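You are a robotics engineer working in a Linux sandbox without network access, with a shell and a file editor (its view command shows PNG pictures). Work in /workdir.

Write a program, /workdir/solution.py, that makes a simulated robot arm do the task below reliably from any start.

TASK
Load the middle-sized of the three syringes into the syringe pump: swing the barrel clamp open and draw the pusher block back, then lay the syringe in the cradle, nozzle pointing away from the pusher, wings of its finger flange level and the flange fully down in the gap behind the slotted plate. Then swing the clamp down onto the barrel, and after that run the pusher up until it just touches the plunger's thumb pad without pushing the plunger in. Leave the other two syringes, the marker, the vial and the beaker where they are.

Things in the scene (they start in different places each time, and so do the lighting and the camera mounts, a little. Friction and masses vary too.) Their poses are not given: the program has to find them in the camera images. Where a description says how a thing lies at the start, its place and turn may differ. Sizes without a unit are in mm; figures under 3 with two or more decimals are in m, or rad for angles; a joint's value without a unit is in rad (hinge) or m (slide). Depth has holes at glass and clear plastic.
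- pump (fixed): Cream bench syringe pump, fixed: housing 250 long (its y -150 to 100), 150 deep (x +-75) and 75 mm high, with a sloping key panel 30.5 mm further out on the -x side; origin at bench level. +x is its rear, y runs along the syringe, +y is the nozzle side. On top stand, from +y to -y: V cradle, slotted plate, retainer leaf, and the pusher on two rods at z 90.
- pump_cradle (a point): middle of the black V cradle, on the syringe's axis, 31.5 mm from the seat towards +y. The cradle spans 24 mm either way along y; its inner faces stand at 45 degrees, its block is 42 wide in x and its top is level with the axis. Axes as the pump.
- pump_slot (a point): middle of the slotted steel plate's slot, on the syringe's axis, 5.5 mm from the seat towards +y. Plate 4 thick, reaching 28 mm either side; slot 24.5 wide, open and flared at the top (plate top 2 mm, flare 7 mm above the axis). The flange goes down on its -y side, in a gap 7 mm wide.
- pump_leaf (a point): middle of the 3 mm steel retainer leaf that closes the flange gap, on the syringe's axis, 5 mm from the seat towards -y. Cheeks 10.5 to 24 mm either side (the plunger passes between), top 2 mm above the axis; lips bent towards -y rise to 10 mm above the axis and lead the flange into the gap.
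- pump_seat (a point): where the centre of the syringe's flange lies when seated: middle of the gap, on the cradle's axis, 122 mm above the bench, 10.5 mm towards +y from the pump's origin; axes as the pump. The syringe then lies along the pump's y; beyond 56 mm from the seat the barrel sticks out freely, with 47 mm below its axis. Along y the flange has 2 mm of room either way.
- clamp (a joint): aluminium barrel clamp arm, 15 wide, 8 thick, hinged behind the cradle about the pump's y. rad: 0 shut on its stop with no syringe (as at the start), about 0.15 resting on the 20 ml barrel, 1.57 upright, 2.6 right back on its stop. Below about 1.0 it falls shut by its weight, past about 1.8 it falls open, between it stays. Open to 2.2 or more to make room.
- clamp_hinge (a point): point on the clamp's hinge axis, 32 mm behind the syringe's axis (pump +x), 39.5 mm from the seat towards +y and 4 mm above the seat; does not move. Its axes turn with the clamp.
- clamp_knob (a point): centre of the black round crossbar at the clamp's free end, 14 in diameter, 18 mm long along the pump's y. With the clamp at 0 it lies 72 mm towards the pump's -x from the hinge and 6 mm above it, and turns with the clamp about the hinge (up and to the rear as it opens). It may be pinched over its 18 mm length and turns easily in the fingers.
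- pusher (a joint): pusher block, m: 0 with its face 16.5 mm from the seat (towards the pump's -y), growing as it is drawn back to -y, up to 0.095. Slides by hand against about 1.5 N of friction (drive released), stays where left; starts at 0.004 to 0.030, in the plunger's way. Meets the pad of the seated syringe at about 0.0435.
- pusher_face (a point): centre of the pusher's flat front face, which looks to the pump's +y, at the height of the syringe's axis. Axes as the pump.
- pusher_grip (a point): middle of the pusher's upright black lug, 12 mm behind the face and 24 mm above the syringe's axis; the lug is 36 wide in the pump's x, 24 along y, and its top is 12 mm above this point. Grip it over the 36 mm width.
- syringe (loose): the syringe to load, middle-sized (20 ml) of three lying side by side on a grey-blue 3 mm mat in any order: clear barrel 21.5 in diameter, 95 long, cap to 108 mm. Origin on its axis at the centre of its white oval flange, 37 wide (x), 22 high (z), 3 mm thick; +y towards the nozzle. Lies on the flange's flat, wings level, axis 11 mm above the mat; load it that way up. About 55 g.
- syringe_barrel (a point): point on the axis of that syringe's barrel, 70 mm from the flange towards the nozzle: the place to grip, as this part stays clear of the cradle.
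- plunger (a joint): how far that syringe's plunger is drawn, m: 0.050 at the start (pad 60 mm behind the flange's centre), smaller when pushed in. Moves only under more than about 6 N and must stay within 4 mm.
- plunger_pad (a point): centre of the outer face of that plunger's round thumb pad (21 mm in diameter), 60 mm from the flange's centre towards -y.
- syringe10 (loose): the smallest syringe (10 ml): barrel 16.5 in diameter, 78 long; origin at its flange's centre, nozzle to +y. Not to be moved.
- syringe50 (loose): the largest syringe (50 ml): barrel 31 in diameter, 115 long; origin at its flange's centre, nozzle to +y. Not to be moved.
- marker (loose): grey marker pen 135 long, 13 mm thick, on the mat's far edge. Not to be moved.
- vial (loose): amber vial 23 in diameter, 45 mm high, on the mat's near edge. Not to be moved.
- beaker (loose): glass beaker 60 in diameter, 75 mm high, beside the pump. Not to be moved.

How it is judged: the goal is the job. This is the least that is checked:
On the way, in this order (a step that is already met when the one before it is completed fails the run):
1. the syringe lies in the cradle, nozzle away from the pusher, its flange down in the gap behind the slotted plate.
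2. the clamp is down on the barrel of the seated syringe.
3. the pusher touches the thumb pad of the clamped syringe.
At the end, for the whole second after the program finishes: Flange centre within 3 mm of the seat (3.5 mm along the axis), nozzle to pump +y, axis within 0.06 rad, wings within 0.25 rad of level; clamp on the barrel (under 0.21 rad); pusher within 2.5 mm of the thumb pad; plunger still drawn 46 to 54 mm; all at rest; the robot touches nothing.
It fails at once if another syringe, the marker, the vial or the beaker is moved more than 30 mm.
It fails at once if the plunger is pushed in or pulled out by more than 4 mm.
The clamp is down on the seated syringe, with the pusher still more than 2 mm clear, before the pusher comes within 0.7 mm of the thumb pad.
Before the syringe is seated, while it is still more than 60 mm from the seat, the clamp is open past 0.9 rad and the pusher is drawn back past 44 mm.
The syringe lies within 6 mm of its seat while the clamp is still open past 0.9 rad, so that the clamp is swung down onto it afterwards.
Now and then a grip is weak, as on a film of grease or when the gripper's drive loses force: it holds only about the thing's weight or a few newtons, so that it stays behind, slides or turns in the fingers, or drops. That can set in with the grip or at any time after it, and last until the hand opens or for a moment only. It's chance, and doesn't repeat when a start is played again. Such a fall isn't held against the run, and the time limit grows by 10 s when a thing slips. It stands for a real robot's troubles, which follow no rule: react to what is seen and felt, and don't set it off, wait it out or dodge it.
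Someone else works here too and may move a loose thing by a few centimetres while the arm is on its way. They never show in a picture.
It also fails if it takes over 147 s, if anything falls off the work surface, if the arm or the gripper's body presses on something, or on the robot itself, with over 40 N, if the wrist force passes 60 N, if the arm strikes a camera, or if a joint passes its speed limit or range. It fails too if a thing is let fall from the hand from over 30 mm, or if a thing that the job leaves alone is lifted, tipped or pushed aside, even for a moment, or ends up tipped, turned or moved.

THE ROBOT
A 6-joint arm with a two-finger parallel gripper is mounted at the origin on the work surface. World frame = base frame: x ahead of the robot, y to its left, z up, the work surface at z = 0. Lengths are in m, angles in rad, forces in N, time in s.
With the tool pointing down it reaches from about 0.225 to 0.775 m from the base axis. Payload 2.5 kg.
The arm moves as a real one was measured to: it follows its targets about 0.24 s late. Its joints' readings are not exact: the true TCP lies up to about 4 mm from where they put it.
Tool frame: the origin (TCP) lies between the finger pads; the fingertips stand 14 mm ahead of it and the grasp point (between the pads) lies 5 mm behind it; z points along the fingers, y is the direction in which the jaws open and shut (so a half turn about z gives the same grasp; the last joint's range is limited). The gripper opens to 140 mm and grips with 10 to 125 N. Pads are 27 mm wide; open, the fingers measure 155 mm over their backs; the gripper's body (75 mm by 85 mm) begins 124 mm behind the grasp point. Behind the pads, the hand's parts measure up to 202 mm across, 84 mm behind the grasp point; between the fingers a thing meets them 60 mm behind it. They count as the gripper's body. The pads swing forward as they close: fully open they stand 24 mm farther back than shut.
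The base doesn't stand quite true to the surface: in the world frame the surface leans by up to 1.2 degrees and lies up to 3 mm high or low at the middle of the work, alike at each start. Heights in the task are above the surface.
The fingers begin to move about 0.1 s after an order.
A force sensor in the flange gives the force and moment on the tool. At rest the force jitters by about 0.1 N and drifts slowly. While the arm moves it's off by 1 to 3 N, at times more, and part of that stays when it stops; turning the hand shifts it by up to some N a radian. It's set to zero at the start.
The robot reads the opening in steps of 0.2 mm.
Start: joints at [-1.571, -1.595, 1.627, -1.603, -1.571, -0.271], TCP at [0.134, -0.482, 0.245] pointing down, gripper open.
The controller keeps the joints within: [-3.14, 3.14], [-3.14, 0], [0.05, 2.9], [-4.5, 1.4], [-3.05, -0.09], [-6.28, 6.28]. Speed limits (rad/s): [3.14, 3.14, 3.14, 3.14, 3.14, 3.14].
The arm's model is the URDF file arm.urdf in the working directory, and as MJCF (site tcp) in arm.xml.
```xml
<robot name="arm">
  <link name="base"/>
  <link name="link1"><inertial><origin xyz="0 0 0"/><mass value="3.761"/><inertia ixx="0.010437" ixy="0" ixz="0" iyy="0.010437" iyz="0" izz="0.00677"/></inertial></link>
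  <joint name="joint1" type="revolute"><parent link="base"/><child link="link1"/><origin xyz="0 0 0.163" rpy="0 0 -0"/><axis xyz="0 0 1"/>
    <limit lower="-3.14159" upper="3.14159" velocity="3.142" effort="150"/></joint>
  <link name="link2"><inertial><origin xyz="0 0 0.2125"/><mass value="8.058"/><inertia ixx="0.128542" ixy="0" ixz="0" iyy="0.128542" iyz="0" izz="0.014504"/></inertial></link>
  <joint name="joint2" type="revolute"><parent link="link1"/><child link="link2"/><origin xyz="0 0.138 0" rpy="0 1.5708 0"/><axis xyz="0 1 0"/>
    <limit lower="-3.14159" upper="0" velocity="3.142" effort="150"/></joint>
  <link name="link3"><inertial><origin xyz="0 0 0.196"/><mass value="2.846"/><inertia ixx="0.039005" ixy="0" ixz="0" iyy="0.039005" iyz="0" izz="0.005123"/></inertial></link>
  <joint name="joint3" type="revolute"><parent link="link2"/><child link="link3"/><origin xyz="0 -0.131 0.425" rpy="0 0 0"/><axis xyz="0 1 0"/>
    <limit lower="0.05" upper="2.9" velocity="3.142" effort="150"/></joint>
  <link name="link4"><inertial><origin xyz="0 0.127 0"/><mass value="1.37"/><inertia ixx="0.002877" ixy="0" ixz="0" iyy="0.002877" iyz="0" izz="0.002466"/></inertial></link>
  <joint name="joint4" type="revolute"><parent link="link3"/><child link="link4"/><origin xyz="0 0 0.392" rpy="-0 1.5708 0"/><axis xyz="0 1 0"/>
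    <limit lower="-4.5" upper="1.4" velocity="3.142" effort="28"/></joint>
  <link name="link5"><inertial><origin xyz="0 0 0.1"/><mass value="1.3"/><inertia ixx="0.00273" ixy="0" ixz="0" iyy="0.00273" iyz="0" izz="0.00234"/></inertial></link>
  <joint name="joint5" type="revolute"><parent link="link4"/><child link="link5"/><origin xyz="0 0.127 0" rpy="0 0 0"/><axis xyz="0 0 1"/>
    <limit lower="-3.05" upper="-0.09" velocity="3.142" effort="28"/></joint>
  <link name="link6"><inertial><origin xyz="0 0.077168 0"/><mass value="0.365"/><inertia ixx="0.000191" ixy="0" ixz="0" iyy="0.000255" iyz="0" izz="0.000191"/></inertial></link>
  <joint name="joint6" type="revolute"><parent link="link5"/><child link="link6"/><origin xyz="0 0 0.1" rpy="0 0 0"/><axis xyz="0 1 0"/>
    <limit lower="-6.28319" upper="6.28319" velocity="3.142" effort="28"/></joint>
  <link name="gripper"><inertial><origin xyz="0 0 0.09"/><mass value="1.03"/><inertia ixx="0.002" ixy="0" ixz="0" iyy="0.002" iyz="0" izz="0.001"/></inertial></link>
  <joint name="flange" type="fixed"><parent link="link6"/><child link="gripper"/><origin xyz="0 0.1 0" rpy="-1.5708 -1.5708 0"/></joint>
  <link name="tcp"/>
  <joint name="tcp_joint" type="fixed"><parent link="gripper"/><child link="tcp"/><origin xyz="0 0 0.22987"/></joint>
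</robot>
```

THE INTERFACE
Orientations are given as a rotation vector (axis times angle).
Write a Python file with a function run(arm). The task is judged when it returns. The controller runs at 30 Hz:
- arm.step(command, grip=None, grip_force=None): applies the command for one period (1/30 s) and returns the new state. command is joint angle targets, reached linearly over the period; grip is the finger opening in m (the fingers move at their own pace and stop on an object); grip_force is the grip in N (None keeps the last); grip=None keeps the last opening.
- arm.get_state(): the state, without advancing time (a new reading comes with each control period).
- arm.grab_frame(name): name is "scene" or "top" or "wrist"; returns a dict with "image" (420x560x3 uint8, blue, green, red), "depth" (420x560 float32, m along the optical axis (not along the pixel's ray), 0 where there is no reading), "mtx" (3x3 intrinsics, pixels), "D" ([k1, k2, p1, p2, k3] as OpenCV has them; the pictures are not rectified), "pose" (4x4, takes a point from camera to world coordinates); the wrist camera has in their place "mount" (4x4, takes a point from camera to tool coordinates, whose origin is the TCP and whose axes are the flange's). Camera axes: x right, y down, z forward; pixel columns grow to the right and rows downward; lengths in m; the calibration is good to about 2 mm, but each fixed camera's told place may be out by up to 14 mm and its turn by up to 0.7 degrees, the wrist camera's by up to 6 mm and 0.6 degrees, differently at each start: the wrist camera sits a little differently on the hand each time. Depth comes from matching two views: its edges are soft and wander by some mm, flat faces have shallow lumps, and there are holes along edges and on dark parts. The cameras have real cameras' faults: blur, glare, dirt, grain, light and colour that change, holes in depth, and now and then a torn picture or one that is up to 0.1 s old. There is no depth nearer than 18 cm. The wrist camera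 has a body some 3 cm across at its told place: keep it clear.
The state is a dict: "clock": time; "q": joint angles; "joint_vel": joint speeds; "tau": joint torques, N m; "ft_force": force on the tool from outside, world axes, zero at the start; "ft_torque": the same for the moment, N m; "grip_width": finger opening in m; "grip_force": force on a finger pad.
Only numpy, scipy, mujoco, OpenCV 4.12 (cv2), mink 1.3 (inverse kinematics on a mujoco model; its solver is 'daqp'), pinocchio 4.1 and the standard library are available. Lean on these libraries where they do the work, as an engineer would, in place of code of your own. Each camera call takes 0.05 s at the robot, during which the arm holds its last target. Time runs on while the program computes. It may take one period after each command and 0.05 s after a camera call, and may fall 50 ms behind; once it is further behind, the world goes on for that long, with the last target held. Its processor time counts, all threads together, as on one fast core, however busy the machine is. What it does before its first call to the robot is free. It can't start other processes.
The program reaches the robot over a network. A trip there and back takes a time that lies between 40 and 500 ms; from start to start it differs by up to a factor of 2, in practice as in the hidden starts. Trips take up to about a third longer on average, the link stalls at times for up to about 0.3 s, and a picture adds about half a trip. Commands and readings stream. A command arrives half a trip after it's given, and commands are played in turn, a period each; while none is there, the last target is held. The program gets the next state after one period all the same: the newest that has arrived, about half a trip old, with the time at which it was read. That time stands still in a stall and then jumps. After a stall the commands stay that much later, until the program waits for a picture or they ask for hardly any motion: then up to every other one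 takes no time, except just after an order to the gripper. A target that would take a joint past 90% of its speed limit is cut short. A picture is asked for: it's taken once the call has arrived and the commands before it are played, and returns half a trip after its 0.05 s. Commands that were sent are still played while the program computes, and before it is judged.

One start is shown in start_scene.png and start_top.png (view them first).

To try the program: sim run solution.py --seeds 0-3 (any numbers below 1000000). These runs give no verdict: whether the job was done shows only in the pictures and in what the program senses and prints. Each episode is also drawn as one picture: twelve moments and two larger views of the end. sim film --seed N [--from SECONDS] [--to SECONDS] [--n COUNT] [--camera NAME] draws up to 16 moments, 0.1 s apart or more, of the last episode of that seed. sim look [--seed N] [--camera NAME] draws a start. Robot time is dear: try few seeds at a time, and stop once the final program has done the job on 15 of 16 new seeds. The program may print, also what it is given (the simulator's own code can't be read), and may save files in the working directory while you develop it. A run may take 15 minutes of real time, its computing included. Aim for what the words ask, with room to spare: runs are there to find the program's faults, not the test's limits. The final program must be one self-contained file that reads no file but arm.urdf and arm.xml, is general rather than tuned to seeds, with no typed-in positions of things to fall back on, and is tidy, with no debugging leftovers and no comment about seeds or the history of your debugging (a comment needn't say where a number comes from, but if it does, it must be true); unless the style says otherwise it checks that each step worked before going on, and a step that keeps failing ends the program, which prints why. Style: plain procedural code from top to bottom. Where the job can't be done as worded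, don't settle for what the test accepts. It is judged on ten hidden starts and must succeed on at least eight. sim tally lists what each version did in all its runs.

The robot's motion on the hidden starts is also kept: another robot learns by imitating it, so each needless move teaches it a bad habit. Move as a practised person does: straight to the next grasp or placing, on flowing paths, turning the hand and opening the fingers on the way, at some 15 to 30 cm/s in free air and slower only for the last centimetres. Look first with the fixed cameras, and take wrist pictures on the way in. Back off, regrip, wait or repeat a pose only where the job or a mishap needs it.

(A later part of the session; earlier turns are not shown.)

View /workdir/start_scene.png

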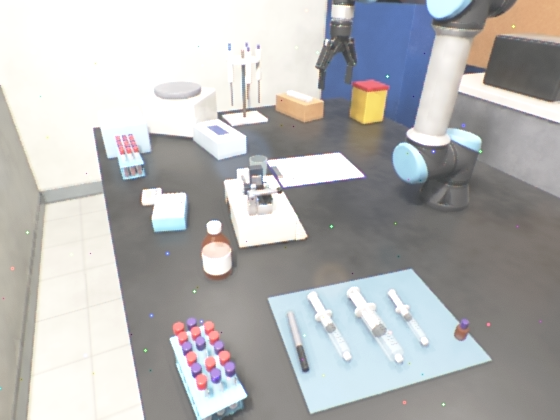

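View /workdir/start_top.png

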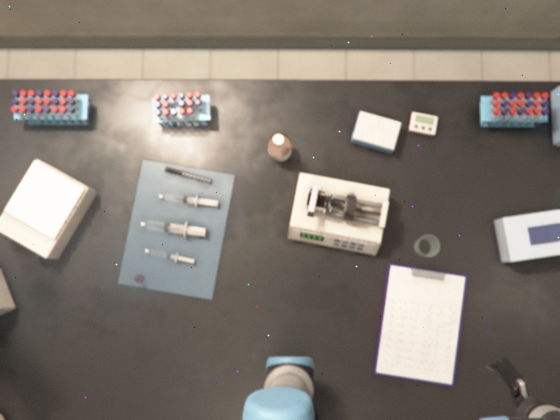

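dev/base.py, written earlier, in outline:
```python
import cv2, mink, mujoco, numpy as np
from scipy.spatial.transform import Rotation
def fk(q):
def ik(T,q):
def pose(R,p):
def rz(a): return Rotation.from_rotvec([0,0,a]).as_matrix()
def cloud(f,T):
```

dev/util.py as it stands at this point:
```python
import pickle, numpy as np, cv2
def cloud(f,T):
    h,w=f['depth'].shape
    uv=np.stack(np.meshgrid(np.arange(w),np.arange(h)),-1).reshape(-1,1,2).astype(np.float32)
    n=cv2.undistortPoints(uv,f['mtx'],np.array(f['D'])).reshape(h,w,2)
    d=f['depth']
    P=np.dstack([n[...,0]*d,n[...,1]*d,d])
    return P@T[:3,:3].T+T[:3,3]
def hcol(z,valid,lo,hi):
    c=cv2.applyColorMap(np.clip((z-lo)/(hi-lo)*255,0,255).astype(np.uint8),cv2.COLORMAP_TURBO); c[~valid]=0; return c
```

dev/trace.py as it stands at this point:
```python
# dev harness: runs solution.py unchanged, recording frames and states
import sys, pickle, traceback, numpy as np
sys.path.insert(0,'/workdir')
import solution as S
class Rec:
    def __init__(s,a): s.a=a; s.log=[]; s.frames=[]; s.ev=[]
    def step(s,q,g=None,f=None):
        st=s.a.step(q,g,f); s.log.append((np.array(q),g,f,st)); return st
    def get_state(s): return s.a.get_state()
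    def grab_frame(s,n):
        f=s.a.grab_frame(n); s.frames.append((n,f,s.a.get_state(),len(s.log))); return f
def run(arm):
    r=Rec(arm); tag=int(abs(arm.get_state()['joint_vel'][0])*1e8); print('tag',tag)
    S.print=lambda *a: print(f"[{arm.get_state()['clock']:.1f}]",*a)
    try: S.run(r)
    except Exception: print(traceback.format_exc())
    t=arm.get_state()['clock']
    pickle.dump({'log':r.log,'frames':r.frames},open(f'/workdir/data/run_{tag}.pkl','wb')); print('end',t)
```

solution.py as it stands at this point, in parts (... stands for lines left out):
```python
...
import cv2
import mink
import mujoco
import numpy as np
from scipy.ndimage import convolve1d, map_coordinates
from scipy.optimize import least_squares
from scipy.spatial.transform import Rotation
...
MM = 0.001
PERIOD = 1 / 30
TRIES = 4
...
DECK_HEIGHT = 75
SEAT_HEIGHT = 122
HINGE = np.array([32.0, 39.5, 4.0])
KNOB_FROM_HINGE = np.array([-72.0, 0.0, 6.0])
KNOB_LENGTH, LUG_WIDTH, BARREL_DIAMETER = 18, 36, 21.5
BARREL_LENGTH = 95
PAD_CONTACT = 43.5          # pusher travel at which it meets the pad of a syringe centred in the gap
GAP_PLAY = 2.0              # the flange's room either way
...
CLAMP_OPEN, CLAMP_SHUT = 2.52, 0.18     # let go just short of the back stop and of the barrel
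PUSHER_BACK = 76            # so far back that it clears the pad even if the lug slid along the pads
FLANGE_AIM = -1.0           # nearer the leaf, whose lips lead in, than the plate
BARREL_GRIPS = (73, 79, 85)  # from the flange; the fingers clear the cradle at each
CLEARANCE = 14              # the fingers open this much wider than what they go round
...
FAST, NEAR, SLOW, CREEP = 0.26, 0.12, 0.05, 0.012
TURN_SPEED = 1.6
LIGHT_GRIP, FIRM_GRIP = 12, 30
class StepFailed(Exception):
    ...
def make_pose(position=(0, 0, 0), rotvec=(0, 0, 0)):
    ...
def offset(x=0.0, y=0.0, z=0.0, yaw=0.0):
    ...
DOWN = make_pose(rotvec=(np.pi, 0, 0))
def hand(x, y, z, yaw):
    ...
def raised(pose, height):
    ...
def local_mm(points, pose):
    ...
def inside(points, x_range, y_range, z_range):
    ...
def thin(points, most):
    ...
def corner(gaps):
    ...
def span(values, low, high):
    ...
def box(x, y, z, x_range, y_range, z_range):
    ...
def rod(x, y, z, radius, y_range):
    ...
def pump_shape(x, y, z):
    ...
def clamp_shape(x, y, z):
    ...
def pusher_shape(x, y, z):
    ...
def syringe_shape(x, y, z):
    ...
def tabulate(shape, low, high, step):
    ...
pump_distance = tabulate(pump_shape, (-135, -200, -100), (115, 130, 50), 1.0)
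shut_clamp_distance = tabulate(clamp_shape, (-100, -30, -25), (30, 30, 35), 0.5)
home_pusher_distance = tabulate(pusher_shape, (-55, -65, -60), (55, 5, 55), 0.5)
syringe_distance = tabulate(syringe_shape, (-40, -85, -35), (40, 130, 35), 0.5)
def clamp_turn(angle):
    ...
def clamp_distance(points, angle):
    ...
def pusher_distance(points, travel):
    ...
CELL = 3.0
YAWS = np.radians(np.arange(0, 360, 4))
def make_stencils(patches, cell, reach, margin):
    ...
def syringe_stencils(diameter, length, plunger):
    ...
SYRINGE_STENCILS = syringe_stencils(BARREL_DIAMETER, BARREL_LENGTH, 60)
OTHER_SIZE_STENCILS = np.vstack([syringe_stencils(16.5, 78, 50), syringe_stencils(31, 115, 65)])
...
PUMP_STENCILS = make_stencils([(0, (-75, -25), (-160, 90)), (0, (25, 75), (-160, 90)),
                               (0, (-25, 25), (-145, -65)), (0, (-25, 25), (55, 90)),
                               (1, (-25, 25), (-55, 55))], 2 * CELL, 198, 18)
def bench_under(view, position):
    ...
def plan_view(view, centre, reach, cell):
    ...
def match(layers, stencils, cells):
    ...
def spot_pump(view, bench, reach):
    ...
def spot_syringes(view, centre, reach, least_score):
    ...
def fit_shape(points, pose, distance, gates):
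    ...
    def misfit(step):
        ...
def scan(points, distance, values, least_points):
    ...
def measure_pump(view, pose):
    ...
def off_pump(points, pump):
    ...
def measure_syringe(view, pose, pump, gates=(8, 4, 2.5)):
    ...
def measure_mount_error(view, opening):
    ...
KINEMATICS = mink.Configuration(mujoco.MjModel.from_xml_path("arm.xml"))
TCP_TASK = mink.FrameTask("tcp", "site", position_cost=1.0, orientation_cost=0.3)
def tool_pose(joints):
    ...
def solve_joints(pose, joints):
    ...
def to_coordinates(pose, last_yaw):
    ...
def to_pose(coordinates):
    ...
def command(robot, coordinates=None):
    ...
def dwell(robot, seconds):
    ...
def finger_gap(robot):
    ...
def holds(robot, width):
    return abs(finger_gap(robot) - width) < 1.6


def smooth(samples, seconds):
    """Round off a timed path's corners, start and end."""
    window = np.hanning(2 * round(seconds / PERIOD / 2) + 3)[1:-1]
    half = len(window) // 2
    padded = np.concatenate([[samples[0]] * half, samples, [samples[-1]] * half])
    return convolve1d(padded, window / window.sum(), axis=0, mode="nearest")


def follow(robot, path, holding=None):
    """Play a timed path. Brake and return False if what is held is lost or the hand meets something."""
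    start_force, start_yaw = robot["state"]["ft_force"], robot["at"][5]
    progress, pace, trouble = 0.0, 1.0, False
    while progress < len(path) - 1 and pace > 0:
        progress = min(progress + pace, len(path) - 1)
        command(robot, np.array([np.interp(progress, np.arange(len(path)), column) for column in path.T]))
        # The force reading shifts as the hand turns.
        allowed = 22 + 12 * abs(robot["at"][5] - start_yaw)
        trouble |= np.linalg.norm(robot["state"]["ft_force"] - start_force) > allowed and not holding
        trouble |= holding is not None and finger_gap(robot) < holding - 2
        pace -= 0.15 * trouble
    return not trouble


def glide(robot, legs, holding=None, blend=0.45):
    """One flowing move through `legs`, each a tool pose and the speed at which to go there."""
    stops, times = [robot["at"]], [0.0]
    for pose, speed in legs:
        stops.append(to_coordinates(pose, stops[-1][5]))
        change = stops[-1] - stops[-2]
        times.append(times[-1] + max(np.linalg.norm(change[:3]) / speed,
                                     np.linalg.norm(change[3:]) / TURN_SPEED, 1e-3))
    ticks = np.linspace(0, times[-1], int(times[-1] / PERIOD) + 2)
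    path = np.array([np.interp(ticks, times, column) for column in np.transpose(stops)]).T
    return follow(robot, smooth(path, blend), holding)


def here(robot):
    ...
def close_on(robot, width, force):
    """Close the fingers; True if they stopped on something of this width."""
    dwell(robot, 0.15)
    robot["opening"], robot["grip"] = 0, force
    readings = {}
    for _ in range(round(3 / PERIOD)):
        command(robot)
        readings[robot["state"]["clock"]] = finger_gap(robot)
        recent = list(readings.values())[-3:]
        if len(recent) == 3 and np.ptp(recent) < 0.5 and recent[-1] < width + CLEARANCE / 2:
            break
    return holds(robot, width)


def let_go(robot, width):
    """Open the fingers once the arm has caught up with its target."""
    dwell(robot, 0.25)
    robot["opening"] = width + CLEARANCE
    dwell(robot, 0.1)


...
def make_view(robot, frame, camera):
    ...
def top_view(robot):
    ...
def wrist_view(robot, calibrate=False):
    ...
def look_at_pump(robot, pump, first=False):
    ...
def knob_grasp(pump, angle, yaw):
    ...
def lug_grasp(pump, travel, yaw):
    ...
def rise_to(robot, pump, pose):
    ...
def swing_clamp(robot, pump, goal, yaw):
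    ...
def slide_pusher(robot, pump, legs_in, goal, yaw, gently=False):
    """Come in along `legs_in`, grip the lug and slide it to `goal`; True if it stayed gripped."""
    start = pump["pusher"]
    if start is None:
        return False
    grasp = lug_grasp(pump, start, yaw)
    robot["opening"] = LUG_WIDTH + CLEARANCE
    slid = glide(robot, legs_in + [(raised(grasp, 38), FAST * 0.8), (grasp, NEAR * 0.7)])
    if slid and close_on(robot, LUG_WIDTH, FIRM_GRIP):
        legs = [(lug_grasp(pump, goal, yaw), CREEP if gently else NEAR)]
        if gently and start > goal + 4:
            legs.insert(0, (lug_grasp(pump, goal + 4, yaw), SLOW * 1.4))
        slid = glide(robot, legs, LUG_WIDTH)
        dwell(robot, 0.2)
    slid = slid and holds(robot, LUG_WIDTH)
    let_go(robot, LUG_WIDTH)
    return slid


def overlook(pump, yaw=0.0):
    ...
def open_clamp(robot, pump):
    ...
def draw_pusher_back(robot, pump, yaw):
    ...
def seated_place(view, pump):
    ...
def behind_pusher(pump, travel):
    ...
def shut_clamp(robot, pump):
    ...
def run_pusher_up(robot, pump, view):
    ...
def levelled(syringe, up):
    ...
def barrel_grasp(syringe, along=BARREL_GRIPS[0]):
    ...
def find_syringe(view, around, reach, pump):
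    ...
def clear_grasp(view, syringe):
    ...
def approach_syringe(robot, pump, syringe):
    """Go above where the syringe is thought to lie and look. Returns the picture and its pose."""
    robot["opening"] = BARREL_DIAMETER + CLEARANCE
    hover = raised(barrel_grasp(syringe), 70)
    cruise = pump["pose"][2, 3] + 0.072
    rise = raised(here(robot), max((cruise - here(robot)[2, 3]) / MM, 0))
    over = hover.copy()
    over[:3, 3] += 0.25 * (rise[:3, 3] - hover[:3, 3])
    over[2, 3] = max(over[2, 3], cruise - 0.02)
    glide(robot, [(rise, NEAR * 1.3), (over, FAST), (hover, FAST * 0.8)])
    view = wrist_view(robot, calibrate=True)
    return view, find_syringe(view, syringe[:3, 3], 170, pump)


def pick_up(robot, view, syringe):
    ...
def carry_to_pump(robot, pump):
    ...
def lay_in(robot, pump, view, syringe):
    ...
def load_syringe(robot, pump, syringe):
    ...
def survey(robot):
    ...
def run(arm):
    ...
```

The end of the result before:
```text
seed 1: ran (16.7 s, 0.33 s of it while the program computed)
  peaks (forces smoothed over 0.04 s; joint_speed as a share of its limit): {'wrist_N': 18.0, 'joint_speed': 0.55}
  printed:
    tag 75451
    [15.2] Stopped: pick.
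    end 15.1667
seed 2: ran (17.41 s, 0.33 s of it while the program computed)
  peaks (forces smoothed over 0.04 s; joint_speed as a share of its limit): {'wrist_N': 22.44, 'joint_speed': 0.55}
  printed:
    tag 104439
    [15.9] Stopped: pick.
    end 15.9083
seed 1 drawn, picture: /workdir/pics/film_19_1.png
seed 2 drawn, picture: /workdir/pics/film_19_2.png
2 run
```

```bash
cd /workdir; cat > dev/show.py <<'E'
import sys,pickle; sys.path.insert(0,'/workdir/dev')
from base import *
from util import hcol
o=pickle.load(open(f'/workdir/data/run_{sys.argv[1]}.pkl','rb'))
fr=[x for x in o['frames'] if x[0]=='wrist']
if len(sys.argv)>2 and sys.argv[2]!='-': fr=[fr[int(i)] for i in sys.argv[2].split(',')]
ims=[np.vstack([f['image'],hcol(cloud(f,fk(s['q'])@f['mount'])[...,2],f['depth']>0,-.01,.18)]) for n,f,s,k in fr]
while len(ims)%3: ims.append(0*ims[0])
cv2.imwrite('/tmp/a.png',np.vstack([np.hstack(ims[i:i+3]) for i in range(0,len(ims),3)]))
if len(sys.argv)>3:
    a,b,st=map(float,sys.argv[3].split(','))
    for q,g,f,s in o['log'][::int(st)]:
        if a<=s['clock']<=b:
            T=fk(s['q']); print(f"{s['clock']:.2f}",(fk(q)[:3,3]*1e3).round(1),(T[:3,3]*1e3).round(1),round(np.degrees(np.arctan2(T[1,0],T[0,0]))),round(g*1e3),round(s['grip_width']*1e3,1),round(s['grip_force'],1),s['ft_force'].round(1),s['ft_torque'].round(3))
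for n,f,s,k in o['frames']:
    print(n,round(s['clock'],2),((fk(s['q'])-fk(o['log'][k-1][0]))[:3,3]*1e3).round(2) if k else '',abs(s['joint_vel']).max().round(3))
E
python3 dev/show.py 75451 - 0,20,4
```

View /tmp/a.png

View /workdir/pics/film_19_1.png

```text
0.53 [ 133.8 -481.8  245.2] [ 133.8 -481.8  245.2] -74 32 140.1 0.0 [-0.2  0.3 -0.2] [ 0.005  0.004 -0.   ]
0.68 [ 134.4 -481.1  245.1] [ 133.8 -481.8  245.2] -74 32 140.1 0.0 [ 0.4  0.4 -0.1] [ 0.005 -0.004 -0.004]
0.77 [ 138.1 -476.8  244.6] [ 133.8 -481.8  245.2] -74 32 140.1 0.0 [0.1 0.2 0.1] [ 0.001 -0.004  0.006]
0.92 [ 147.7 -465.8  243.4] [ 133.8 -481.8  245.2] -74 32 140.1 0.0 [ 0.1 -0.2  0.1] [ 0.002  0.001 -0.001]
1.07 [ 163.9 -447.2  241.3] [ 133.8 -481.7  245.2] -74 32 117.7 0.0 [ 0.   0.1 -0.2] [-0.021  0.011  0.   ]
1.15 [ 184.8 -423.2  238.6] [ 134.  -481.5  245.2] -74 32 99.0 0.0 [-0.1 -0.1 -0.5] [-0.026  0.011  0.007]
1.34 [ 207.2 -397.4  235.8] [ 137.6 -477.4  244.6] -74 32 51.0 0.0 [ 0.4 -0.5  0.7] [-0.032  0.02  -0.002]
1.47 [ 229.9 -371.4  232.9] [ 143.9 -470.2  243.9] -72 32 32.0 0.0 [ 0.3  0.4 -0.8] [-0.07   0.06  -0.001]
1.62 [ 252.5 -345.4  230. ] [ 159.1 -453.2  242. ] -69 32 32.0 0.0 [-0.6  0.8 -0.6] [-0.068  0.059  0.009]
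1.76 [ 275.1 -319.5  227.1] [ 177.5 -432.6  239.8] -65 32 32.0 0.0 [-0.7  0.3 -0. ] [-0.041  0.022  0.016]
1.89 [ 297.7 -293.5  224.2] [ 198.7 -408.9  237.2] -61 32 32.0 0.0 [0.7 1.  1.3] [-0.009 -0.002  0.023]
2.02 [ 320.3 -267.5  221.3] [ 219.4 -385.3  234.5] -56 32 32.0 0.0 [ 1.  2. -1.] [ 0.006 -0.003  0.03 ]
2.15 [ 342.9 -241.5  218.4] [ 241.9 -359.7  231.6] -51 32 32.0 0.0 [ 2.4  4.5 -0.7] [ 0.006 -0.015  0.051]
2.27 [ 365.5 -215.6  215.5] [ 263.1 -335.5  228.9] -47 32 32.0 0.0 [3.8 3.4 1.3] [ 0.002 -0.019  0.053]
2.38 [ 388.1 -189.6  212.6] [ 280.  -316.1  226.7] -43 32 32.0 0.0 [2.7 4.5 1.1] [ 0.007 -0.021  0.07 ]
2.55 [ 410.7 -163.6  209.7] [ 309.6 -282.1  222.9] -36 32 32.0 0.0 [ 2.9  4.8 -0.9] [ 0.012 -0.021  0.083]
2.66 [ 433.4 -137.7  206.8] [ 327.9 -261.1  220.5] -32 32 32.0 0.0 [3.1 4.5 1.4] [ 0.016 -0.009  0.074]
2.79 [ 455.9 -111.7  203.9] [ 350.5 -235.2  217.6] -28 32 32.0 0.0 [2.7 5.7 1.4] [ 0.01  -0.021  0.11 ]
2.96 [477.4 -87.  201.1] [ 378.6 -202.9  214. ] -21 32 32.0 0.0 [1.3 5.3 0.1] [ 0.006 -0.031  0.116]
3.09 [495.1 -66.8 198.8] [ 400.8 -177.3  211.2] -17 32 32.0 0.0 [ 2.6  7.1 -2.5] [ 0.024 -0.005  0.125]
3.17 [506.4 -53.8 197.4] [ 413.1 -163.2  209.6] -14 32 32.0 0.0 [2.4 7.2 0.2] [-0.    -0.024  0.127]
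3.28 [511.4 -48.1 196.7] [ 432.4 -141.   207.2] -10 32 32.0 0.0 [ 3.6  8.5 -0.9] [ 0.007 -0.032  0.142]
3.48 [512.5 -46.8 196.6] [ 465.1 -103.4  203.1] -2 32 32.0 0.0 [ 3.7  8.9 -1.2] [ 0.035 -0.052  0.145]
3.62 [512.5 -46.8 196.6] [483.9 -81.3 200.6] 2 32 32.0 0.0 [ 3.4  8.8 -1.7] [ 0.068 -0.079  0.15 ]
3.75 [512.5 -46.8 196.6] [497.9 -64.6 198.7] 5 32 32.0 0.0 [ 4.5 10.4 -0.6] [ 0.085 -0.088  0.165]
4.57 [512.6 -46.8 196.5] [512.5 -46.8 196.6] 8 32 32.0 0.0 [ 1.6 10.  -0.7] [ 0.012 -0.015  0.168]
4.71 [513.9 -48.3 192.6] [512.5 -46.8 196.6] 8 32 32.0 0.0 [ 1.6  9.4 -0.6] [ 0.005 -0.023  0.164]
4.83 [518.2 -53.1 179.6] [512.5 -46.8 196.6] 8 32 32.0 0.0 [ 1.7 10.  -0.7] [ 0.003 -0.024  0.164]
4.97 [523.1 -58.6 162.2] [512.5 -46.8 196.6] 8 32 32.0 0.0 [ 1.5  9.6 -0.4] [ 0.013 -0.016  0.164]
5.08 [525.1 -60.8 148.4] [512.7 -47.  196.2] 8 32 32.0 0.0 [ 1.2 10.5  0.1] [ 0.018 -0.017  0.174]
5.22 [525.2 -61.  138.2] [514.1 -48.4 192.4] 8 32 32.0 0.0 [ 2.3 11.3  0.9] [ 0.039 -0.008  0.182]
5.37 [525.2 -61.  132.6] [517.7 -52.4 181.5] 9 32 32.0 0.0 [ 1.8 10.4  1. ] [ 0.016 -0.045  0.183]
5.49 [525.2 -61.  131.4] [521.3 -56.4 168.2] 10 32 32.0 0.0 [ 2.7 10.4 -0.1] [-0.002 -0.066  0.177]
5.62 [525.2 -61.  131.4] [523.8 -59.2 154.7] 10 32 32.0 0.0 [ 1.4 10.7  0.3] [ 0.001 -0.063  0.177]
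5.77 [525.2 -61.  131.4] [524.8 -60.4 143.3] 10 0 32.0 0.0 [ 2.  10.4 -0.3] [ 0.013 -0.058  0.164]
5.88 [525.2 -61.  131.4] [525.  -60.7 137.2] 10 0 32.0 0.0 [ 1.7 10.9 -0.4] [ 0.015 -0.044  0.184]
6.03 [525.2 -61.  131.4] [525.1 -60.9 133.4] 10 0 32.0 0.0 [ 2.  10.1 -0.3] [ 0.022 -0.047  0.171]
6.15 [525.2 -61.  131.4] [525.2 -60.9 132.2] 10 0 26.0 0.0 [ 1.9 10.7  0. ] [ 0.021 -0.047  0.178]
6.29 [525.2 -61.  131.4] [525.3 -61.2 132. ] 10 0 17.1 17.2 [-1.  10.4  5.8] [-0.171  0.773  0.178]
6.44 [525.3 -61.  132.3] [525.3 -61.2 131.9] 10 0 17.1 17.3 [-1.7 10.4  7. ] [-0.099  0.997  0.184]
6.55 [526.1 -60.9 137.2] [525.3 -61.2 131.9] 10 0 17.1 17.4 [-1.7 10.4  7.4] [-0.084  1.04   0.182]
6.70 [528.8 -60.6 147.8] [525.3 -61.2 131.9] 10 0 17.1 17.4 [-1.9 10.3  7.5] [-0.076  1.067  0.176]
6.80 [535.  -59.8 161.3] [525.3 -61.2 131.9] 10 0 17.1 17.3 [-1.6 10.4  6.3] [-0.109  0.951  0.172]
6.96 [544.4 -58.3 173.9] [525.3 -61.1 132.5] 10 0 17.1 16.5 [ 1.7 10.1 -1.3] [-0.41  -0.053  0.164]
7.08 [556.3 -56.3 184.2] [525.7 -61.  135.8] 10 0 17.1 16.4 [ 1.3  8.8 -3.3] [-0.476  0.25   0.146]
7.22 [570.  -53.9 191.5] [527.5 -60.8 143.5] 10 0 17.1 16.5 [-3.3  9.5 -2.7] [-0.503  1.927  0.176]
7.35 [585.1 -51.3 195.7] [531.7 -60.3 154.6] 10 0 17.1 16.8 [-10.4   8.5   1.8] [-0.271  3.882  0.194]
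7.51 [600.6 -48.4 196.5] [539.1 -59.1 166.9] 10 0 17.1 17.1 [-10.9   9.2   5.5] [-0.037  4.244  0.204]
7.63 [615.9 -45.6 193.8] [547.8 -57.7 176.4] 10 0 17.1 17.5 [-10.7  10.9   8.3] [0.3   4.393 0.2  ]
7.77 [630.3 -42.8 187.7] [559.8 -55.7 185.5] 10 0 17.1 17.9 [-9.2 11.6 12.1] [0.677 3.808 0.195]
7.88 [642.8 -40.4 178.8] [572.  -53.6 191.4] 10 0 17.1 18.1 [-6.4 12.8 11.3] [0.896 2.938 0.166]
8.01 [651.9 -38.5 169.1] [586.1 -51.1 195.2] 10 0 17.1 18.3 [-4.4 14.1 12.5] [1.028 2.046 0.156]
8.18 [656.3 -37.6 162.7] [605.4 -47.6 195.6] 10 0 17.1 18.6 [-0.2 13.4 12.9] [1.103 0.903 0.128]
8.31 [657.6 -37.3 160.5] [620.4 -44.8 192.2] 10 0 17.1 18.8 [ 1.9 14.1 12.9] [ 1.071 -0.014  0.107]
8.41 [657.7 -37.3 160.4] [630.9 -42.8 187.5] 10 0 17.1 18.9 [ 5.6 13.6 12.7] [ 1.035 -0.744  0.117]
8.50 [657.7 -37.3 160.4] [639.5 -41.1 182. ] 10 0 17.1 19.0 [ 7.1 13.2 11.5] [ 0.937 -1.352  0.098]
8.68 [657.7 -37.3 160.4] [651.5 -38.7 170.7] 10 0 17.1 18.9 [ 8.7 12.1  8.3] [ 0.576 -1.935  0.09 ]
8.82 [657.7 -37.3 160.4] [655.8 -37.8 165.2] 10 0 17.1 18.8 [ 8.  10.7  7.7] [ 0.373 -1.86   0.101]
8.95 [657.7 -37.3 160.4] [657.5 -37.5 162.7] 10 32 17.1 18.7 [ 7.1 11.2  5.8] [ 0.254 -1.603  0.109]
9.09 [657.7 -37.3 161.5] [658.2 -37.3 161.7] 10 50 17.1 18.7 [ 7.2 10.7  5.5] [ 0.219 -1.459  0.115]
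9.23 [657.6 -37.3 169.2] [658.4 -37.3 161.4] 10 50 17.1 18.7 [ 7.  10.9  6.2] [ 0.202 -1.41   0.114]
9.35 [655.9 -39.3 182.5] [658.1 -37.3 161.1] 10 50 23.1 0.0 [2.2 9.9 0.4] [ 0.009 -0.09   0.177]
9.48 [649.7 -46.4 189.9] [657.6 -37.3 160.5] 10 50 45.9 0.0 [ 2.2 10.2  0.1] [ 0.017 -0.037  0.166]
9.63 [639.8 -57.7 189.9] [657.6 -37.3 162.2] 10 50 50.0 0.0 [ 1.9 10.4 -0.4] [ 0.019 -0.042  0.173]
9.77 [629.2 -69.8 188.4] [657.4 -37.6 168.7] 11 50 50.0 0.0 [ 1.8 10.4  0.2] [ 0.037 -0.049  0.161]
9.89 [618.6 -81.9 187. ] [656.  -39.4 177.9] 13 50 50.0 0.0 [ 2.5 10.8 -0.4] [ 0.058 -0.061  0.186]
10.03 [608.1 -94.  185.5] [651.2 -44.9 185.5] 18 50 50.0 0.0 [ 2.8 11.3 -0.1] [ 0.069 -0.076  0.178]
10.17 [ 597.5 -106.1  184. ] [644.4 -52.7 188.4] 26 50 50.0 0.0 [ 1.3 13.2  1.6] [ 0.056 -0.059  0.196]
10.28 [ 587.4 -117.7  182.1] [637.3 -60.9 188.7] 34 50 50.0 0.0 [ 2.  12.1  0.6] [ 0.053 -0.053  0.209]
10.44 [ 580.6 -125.4  177.2] [625.9 -74.  187.8] 47 50 50.0 0.0 [-1.  13.4  1.9] [ 0.051 -0.037  0.195]
10.57 [ 578.5 -127.8  168.1] [615.6 -85.8 186.5] 58 50 50.0 0.0 [-2.3 14.3 -1.1] [ 0.03  -0.016  0.194]
10.71 [ 578.4 -127.9  157.2] [605.2 -97.8 185.1] 70 50 50.0 0.0 [-4.2 13.2  1.8] [ 0.043 -0.016  0.191]
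10.84 [ 578.4 -127.9  148.2] [ 595.  -109.5  183.4] 82 50 50.0 0.0 [-7.1 15.   1. ] [0.011 0.017 0.182]
10.95 [ 578.4 -127.9  144. ] [ 588.  -117.4  180.8] 90 50 50.0 0.0 [-6.7 14.6  2. ] [0.    0.04  0.189]
11.09 [ 578.4 -127.9  143.4] [ 582.2 -124.   174.3] 96 50 50.0 0.0 [-9.  12.2  0.7] [-0.008  0.045  0.179]
11.24 [ 578.4 -127.9  143.4] [ 579.7 -126.8  164.2] 99 50 50.0 0.0 [-8.4 13.7  0.3] [0.013 0.021 0.162]
11.37 [ 578.4 -127.9  143.4] [ 578.9 -127.5  155.4] 100 0 50.0 0.0 [-7.3 13.3  1.2] [0.035 0.017 0.153]
11.44 [ 578.4 -127.9  143.4] [ 578.7 -127.7  151.2] 100 0 50.0 0.0 [-8.5 11.7 -0.3] [0.033 0.008 0.159]
11.63 [ 578.4 -127.9  143.4] [ 578.4 -127.9  145.3] 100 0 50.0 0.0 [-8.7 12.8  0.1] [0.029 0.007 0.156]
11.78 [ 578.4 -127.9  143.4] [ 578.9 -127.9  144.4] 100 0 34.8 32.0 [-7.  14.1  6.9] [ 0.396 -0.458 -0.033]
11.91 [ 578.4 -128.   143.4] [ 578.9 -127.9  144.3] 100 0 34.8 32.0 [-8.2 14.4  8.3] [ 0.58  -0.03  -0.044]
12.03 [ 578.9 -130.7  143.3] [ 578.9 -128.   144.3] 100 0 34.8 32.1 [-8.3 13.9  9. ] [ 0.572  0.075 -0.042]
12.16 [ 580.6 -140.   143.2] [ 578.9 -128.   144.3] 100 0 34.8 32.1 [-8.3 14.1  9.6] [ 0.565  0.122 -0.048]
12.28 [ 583.2 -154.2  142.9] [ 578.9 -128.   144.3] 100 0 34.8 32.2 [-8.5 13.9  9.5] [ 0.572  0.124 -0.039]
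12.38 [ 586.  -169.3  142.6] [ 578.9 -128.1  144.3] 100 0 34.8 32.1 [-8.5 13.9  9.4] [ 0.585  0.14  -0.048]
12.55 [ 588.6 -183.5  142.3] [ 579.4 -130.4  144.3] 100 0 34.8 32.1 [-8.2 15.  10.7] [ 0.67   0.209 -0.074]
12.65 [ 590.3 -192.8  142.1] [ 580.1 -134.5  144.2] 100 0 34.8 32.1 [-9.1 15.6 11.2] [ 0.672  0.353 -0.055]
12.78 [ 590.8 -195.5  142. ] [ 581.8 -143.5  144.1] 100 0 34.8 32.2 [-10.2  14.9  10.9] [ 0.678  0.502 -0.05 ]
12.97 [ 590.8 -195.6  142. ] [ 585.1 -161.3  143.8] 100 0 34.8 32.3 [-9.6 15.1 12.9] [ 0.656  0.626 -0.033]
13.10 [ 590.8 -195.6  142. ] [ 587.7 -175.   143.7] 100 0 34.8 32.4 [-10.1  15.2  12.8] [ 0.64   0.512 -0.009]
13.22 [ 590.8 -195.6  142. ] [ 589.5 -184.9  143.6] 100 0 34.8 32.6 [-7.9 13.9 15. ] [ 0.598  0.427 -0.021]
13.35 [ 590.8 -195.6  142. ] [ 590.7 -191.5  143.5] 100 0 34.8 32.6 [-7.7 14.3 14.4] [ 0.608  0.25  -0.021]
13.50 [ 590.8 -195.6  142.1] [ 591.3 -194.5  143.4] 100 36 34.8 32.6 [-8.1 15.  14.6] [ 0.645  0.091 -0.041]
13.62 [ 590.8 -195.6  144.2] [ 591.5 -195.3  143.4] 100 36 34.8 32.5 [-7.3 14.8 13.8] [ 0.633  0.08  -0.046]
13.78 [ 590.8 -195.6  154.5] [ 591.5 -195.6  143.4] 100 36 34.8 32.5 [-7.5 15.2 13.3] [ 0.63   0.071 -0.054]
13.88 [ 590.7 -194.4  172. ] [ 591.3 -195.6  143. ] 100 36 40.7 0.0 [-7.6 13.  -0.4] [-0.011  0.014  0.156]
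14.01 [ 589.7 -183.5  185.2] [ 590.8 -195.5  142.1] 100 36 37.0 3.7 [-2.2 14.1  1.8] [ 0.454 -2.328  0.046]
14.17 [ 587.5 -160.8  188.1] [ 591.2 -195.   143.2] 100 36 35.7 7.3 [  2.6  13.9 -14.1] [ 0.148 -3.391 -0.027]
14.29 [ 586.6 -150.5  187.8] [ 591.2 -194.7  149.8] 100 36 35.7 6.6 [  0.9  15.6 -13.3] [ 0.562 -3.137  0.015]
14.44 [ 586.6 -150.5  187.8] [ 591.2 -193.4  164.8] 100 36 35.7 4.8 [-2.1 12.9 -9.5] [-0.095 -2.302  0.086]
14.56 [ 586.6 -150.5  187.8] [ 590.2 -186.8  176.4] 100 36 35.5 0.0 [-8.3 13.  -0. ] [-0.09   0.002  0.161]
top 0.38  0.003
wrist 4.36 [-0.14 -0.17  0.01] 0.004
wrist 15.12 [ 0.11 -0.75 -0.08] 0.013
```

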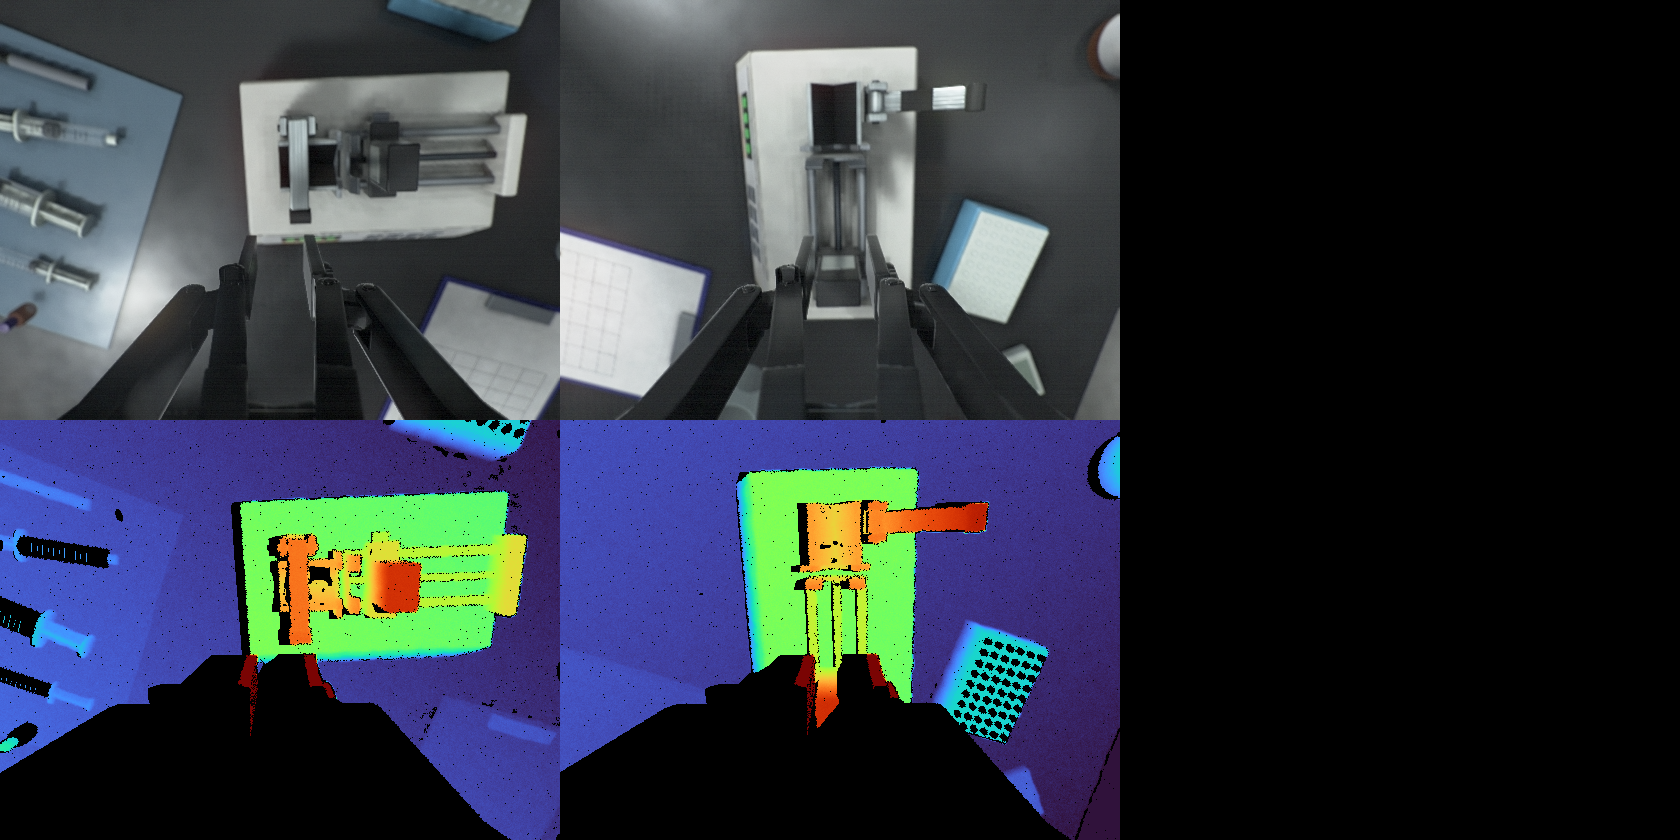

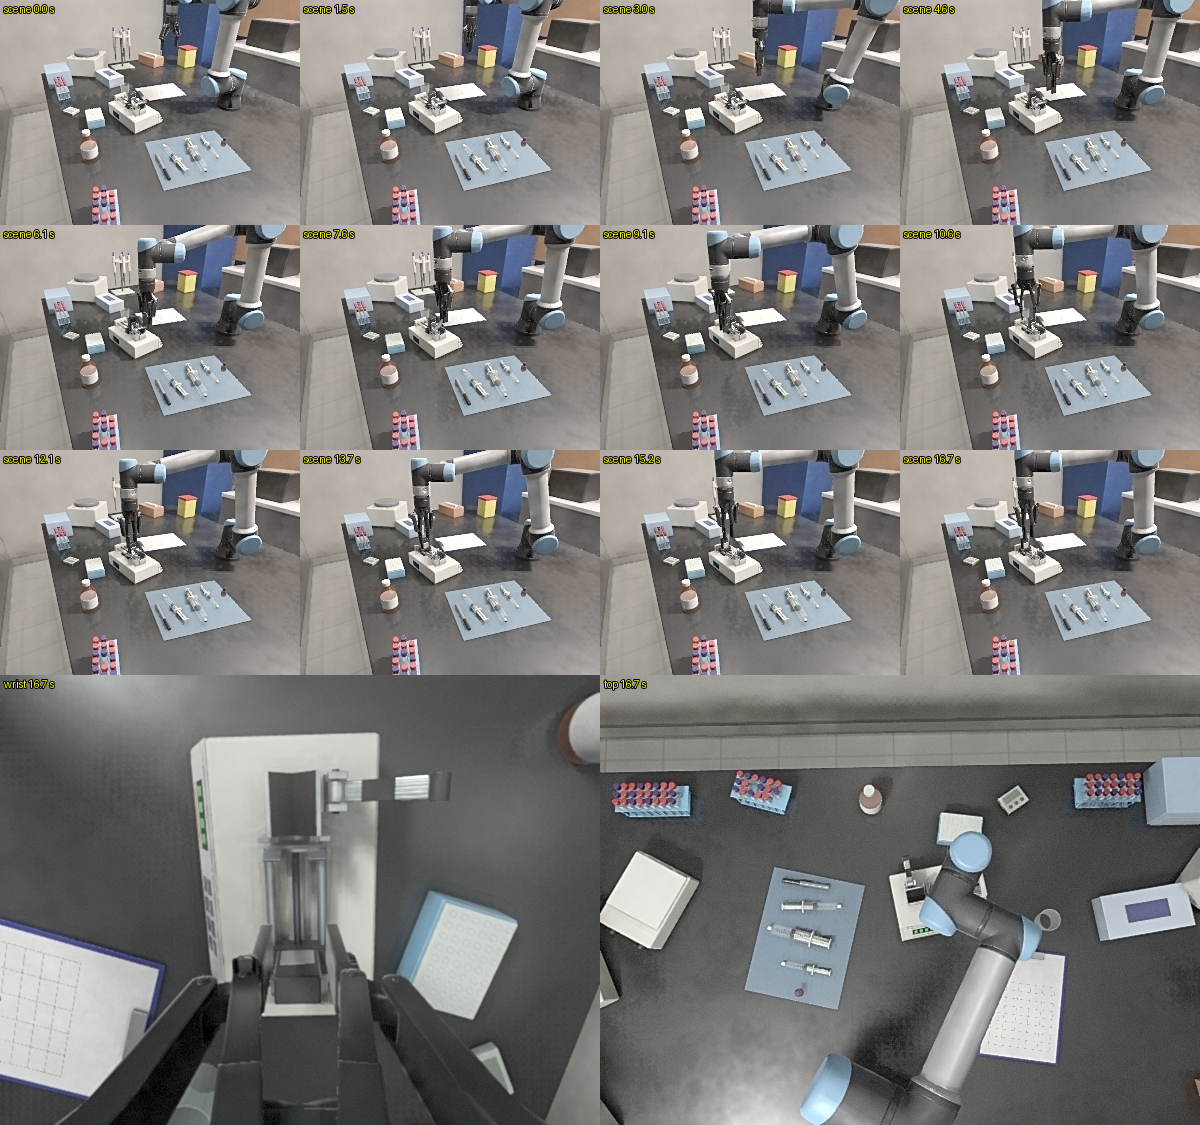

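```bash
cd /workdir; cat > dev/lag.py <<'E'
import sys,pickle; sys.path.insert(0,'/workdir/dev')
from base import *
from scipy.optimize import least_squares
from scipy.signal import lfilter
for tag in (75451,104439):
    o=pickle.load(open(f'data/run_{tag}.pkl','rb')); a=o['frames'][1][3]; L=o['log'][a:a+150]
    Q=np.array([l[0] for l in L]); R=np.array([l[3]['q'] for l in L]); t=np.array([l[3]['clock'] for l in L]); 
    for j in range(4):
        def r(v):
            tt=np.arange(0,7,.002); c=np.interp(tt,np.arange(len(Q))/30,Q[:,j])-Q[0,j]
            w,z=v[1:3]; from scipy.signal import bilinear
            b,aa=bilinear([w*w],[1,2*z*w,w*w],500); y=lfilter(b,aa,c)+Q[0,j]
            return (np.interp(t-t[0]-v[0],tt,y)-R[:,j])[8:]
        s=least_squares(r,[.3,10,.9]); w,z=s.x[1:]; print(j,s.x.round(3),'mean',round(2*z/w,3),'var',round((4*z*z-2)/w/w,4),abs(s.fun).max().round(4))
E
python3 dev/lag.py
python3 - <<'E'
s=open('solution.py').read()
s=s.replace('''def follow(robot, path, holding=None):''','''def follow(robot, path, holding=None, opening=None, clear_at=0):''')
s=s.replace('''        progress = min(progress + pace, len(path) - 1)
''','''        progress = min(progress + pace, len(path) - 1)
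        if opening is not None and progress >= clear_at:
            robot["opening"] = opening
''')
s=s.replace('''def glide(robot, legs, holding=None, blend=0.45):
    """One flowing move through `legs`, each a tool pose and the speed at which to go there."""''','''def glide(robot, legs, holding=None, opening=None, blend=0.45):
    """One flowing move through `legs`, each a tool pose and the speed at which to go there.

    A new finger `opening` is set once the first leg has taken the fingers clear.
    """''')
s=s.replace('''    return follow(robot, smooth(path, blend), holding)''','''    path = smooth(path, blend)
    return follow(robot, path, holding, opening, min((times[1] + blend) / PERIOD, len(path) - 1))''')
s=s.replace('''    return abs(finger_gap(robot) - width) < 1.6''','''    """Whether the fingers stand at this width, less what the pads give."""
    return -2.2 < finger_gap(robot) - width < 1.2''')
s=s.replace("finger_gap(robot) < holding - 2\n","finger_gap(robot) < holding - 2.2\n")
s=s.replace('''    dwell(robot, 0.15)
    robot["opening"], robot["grip"] = 0, force''','''    dwell(robot, 0.25)
    robot["opening"], robot["grip"] = 0, force''')
s=s.replace('''    robot["opening"] = LUG_WIDTH + CLEARANCE
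    slid''','''    robot["opening"] = LUG_WIDTH + CLEARANCE
    slid''')
s=s.replace('''    robot["opening"] = BARREL_DIAMETER + CLEARANCE
    hover''','''    hover''')
s=s.replace('''(hover, FAST * 0.8)])''','''(hover, FAST * 0.8)], opening=BARREL_DIAMETER + CLEARANCE)''')
open('solution.py','w').write(s)
E
sim run dev/trace.py --seeds 1-2
```

```text
0 [0.373 6.765 0.865] mean 0.256 var 0.0217 0.0016
1 [  0.477 142.053  11.338] mean 0.16 var 0.0254 0.0068
2 [0.317 5.519 0.838] mean 0.304 var 0.0266 0.0067
3 [0.379 9.998 1.071] mean 0.214 var 0.0259 0.0041
0 [0.496 8.818 0.918] mean 0.208 var 0.0177 0.0003
1 [ 0.498 10.36   1.119] mean 0.216 var 0.028 0.0019
2 [  0.532 126.052  10.231] mean 0.162 var 0.0262 0.0099
3 [0.46  9.248 0.99 ] mean 0.214 var 0.0225 0.0052
seed 1: ran (24.69 s, 0.55 s of it while the program computed)
  peaks (forces smoothed over 0.04 s; joint_speed as a share of its limit): {'wrist_N': 55.31, 'joint_speed': 0.55}
  printed:
    tag 75451
    [23.2] Stopped: held.
    end 23.1833
seed 2: ran (23.26 s, 0.57 s of it while the program computed)
  peaks (forces smoothed over 0.04 s; joint_speed as a share of its limit): {'wrist_N': 13.92, 'joint_speed': 0.55}
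  printed:
    tag 104439
    [21.4] Stopped: pick.
    end 21.4333
seed 1 drawn, picture: /workdir/pics/film_21_1.png
seed 2 drawn, picture: /workdir/pics/film_21_2.png
2 run
```

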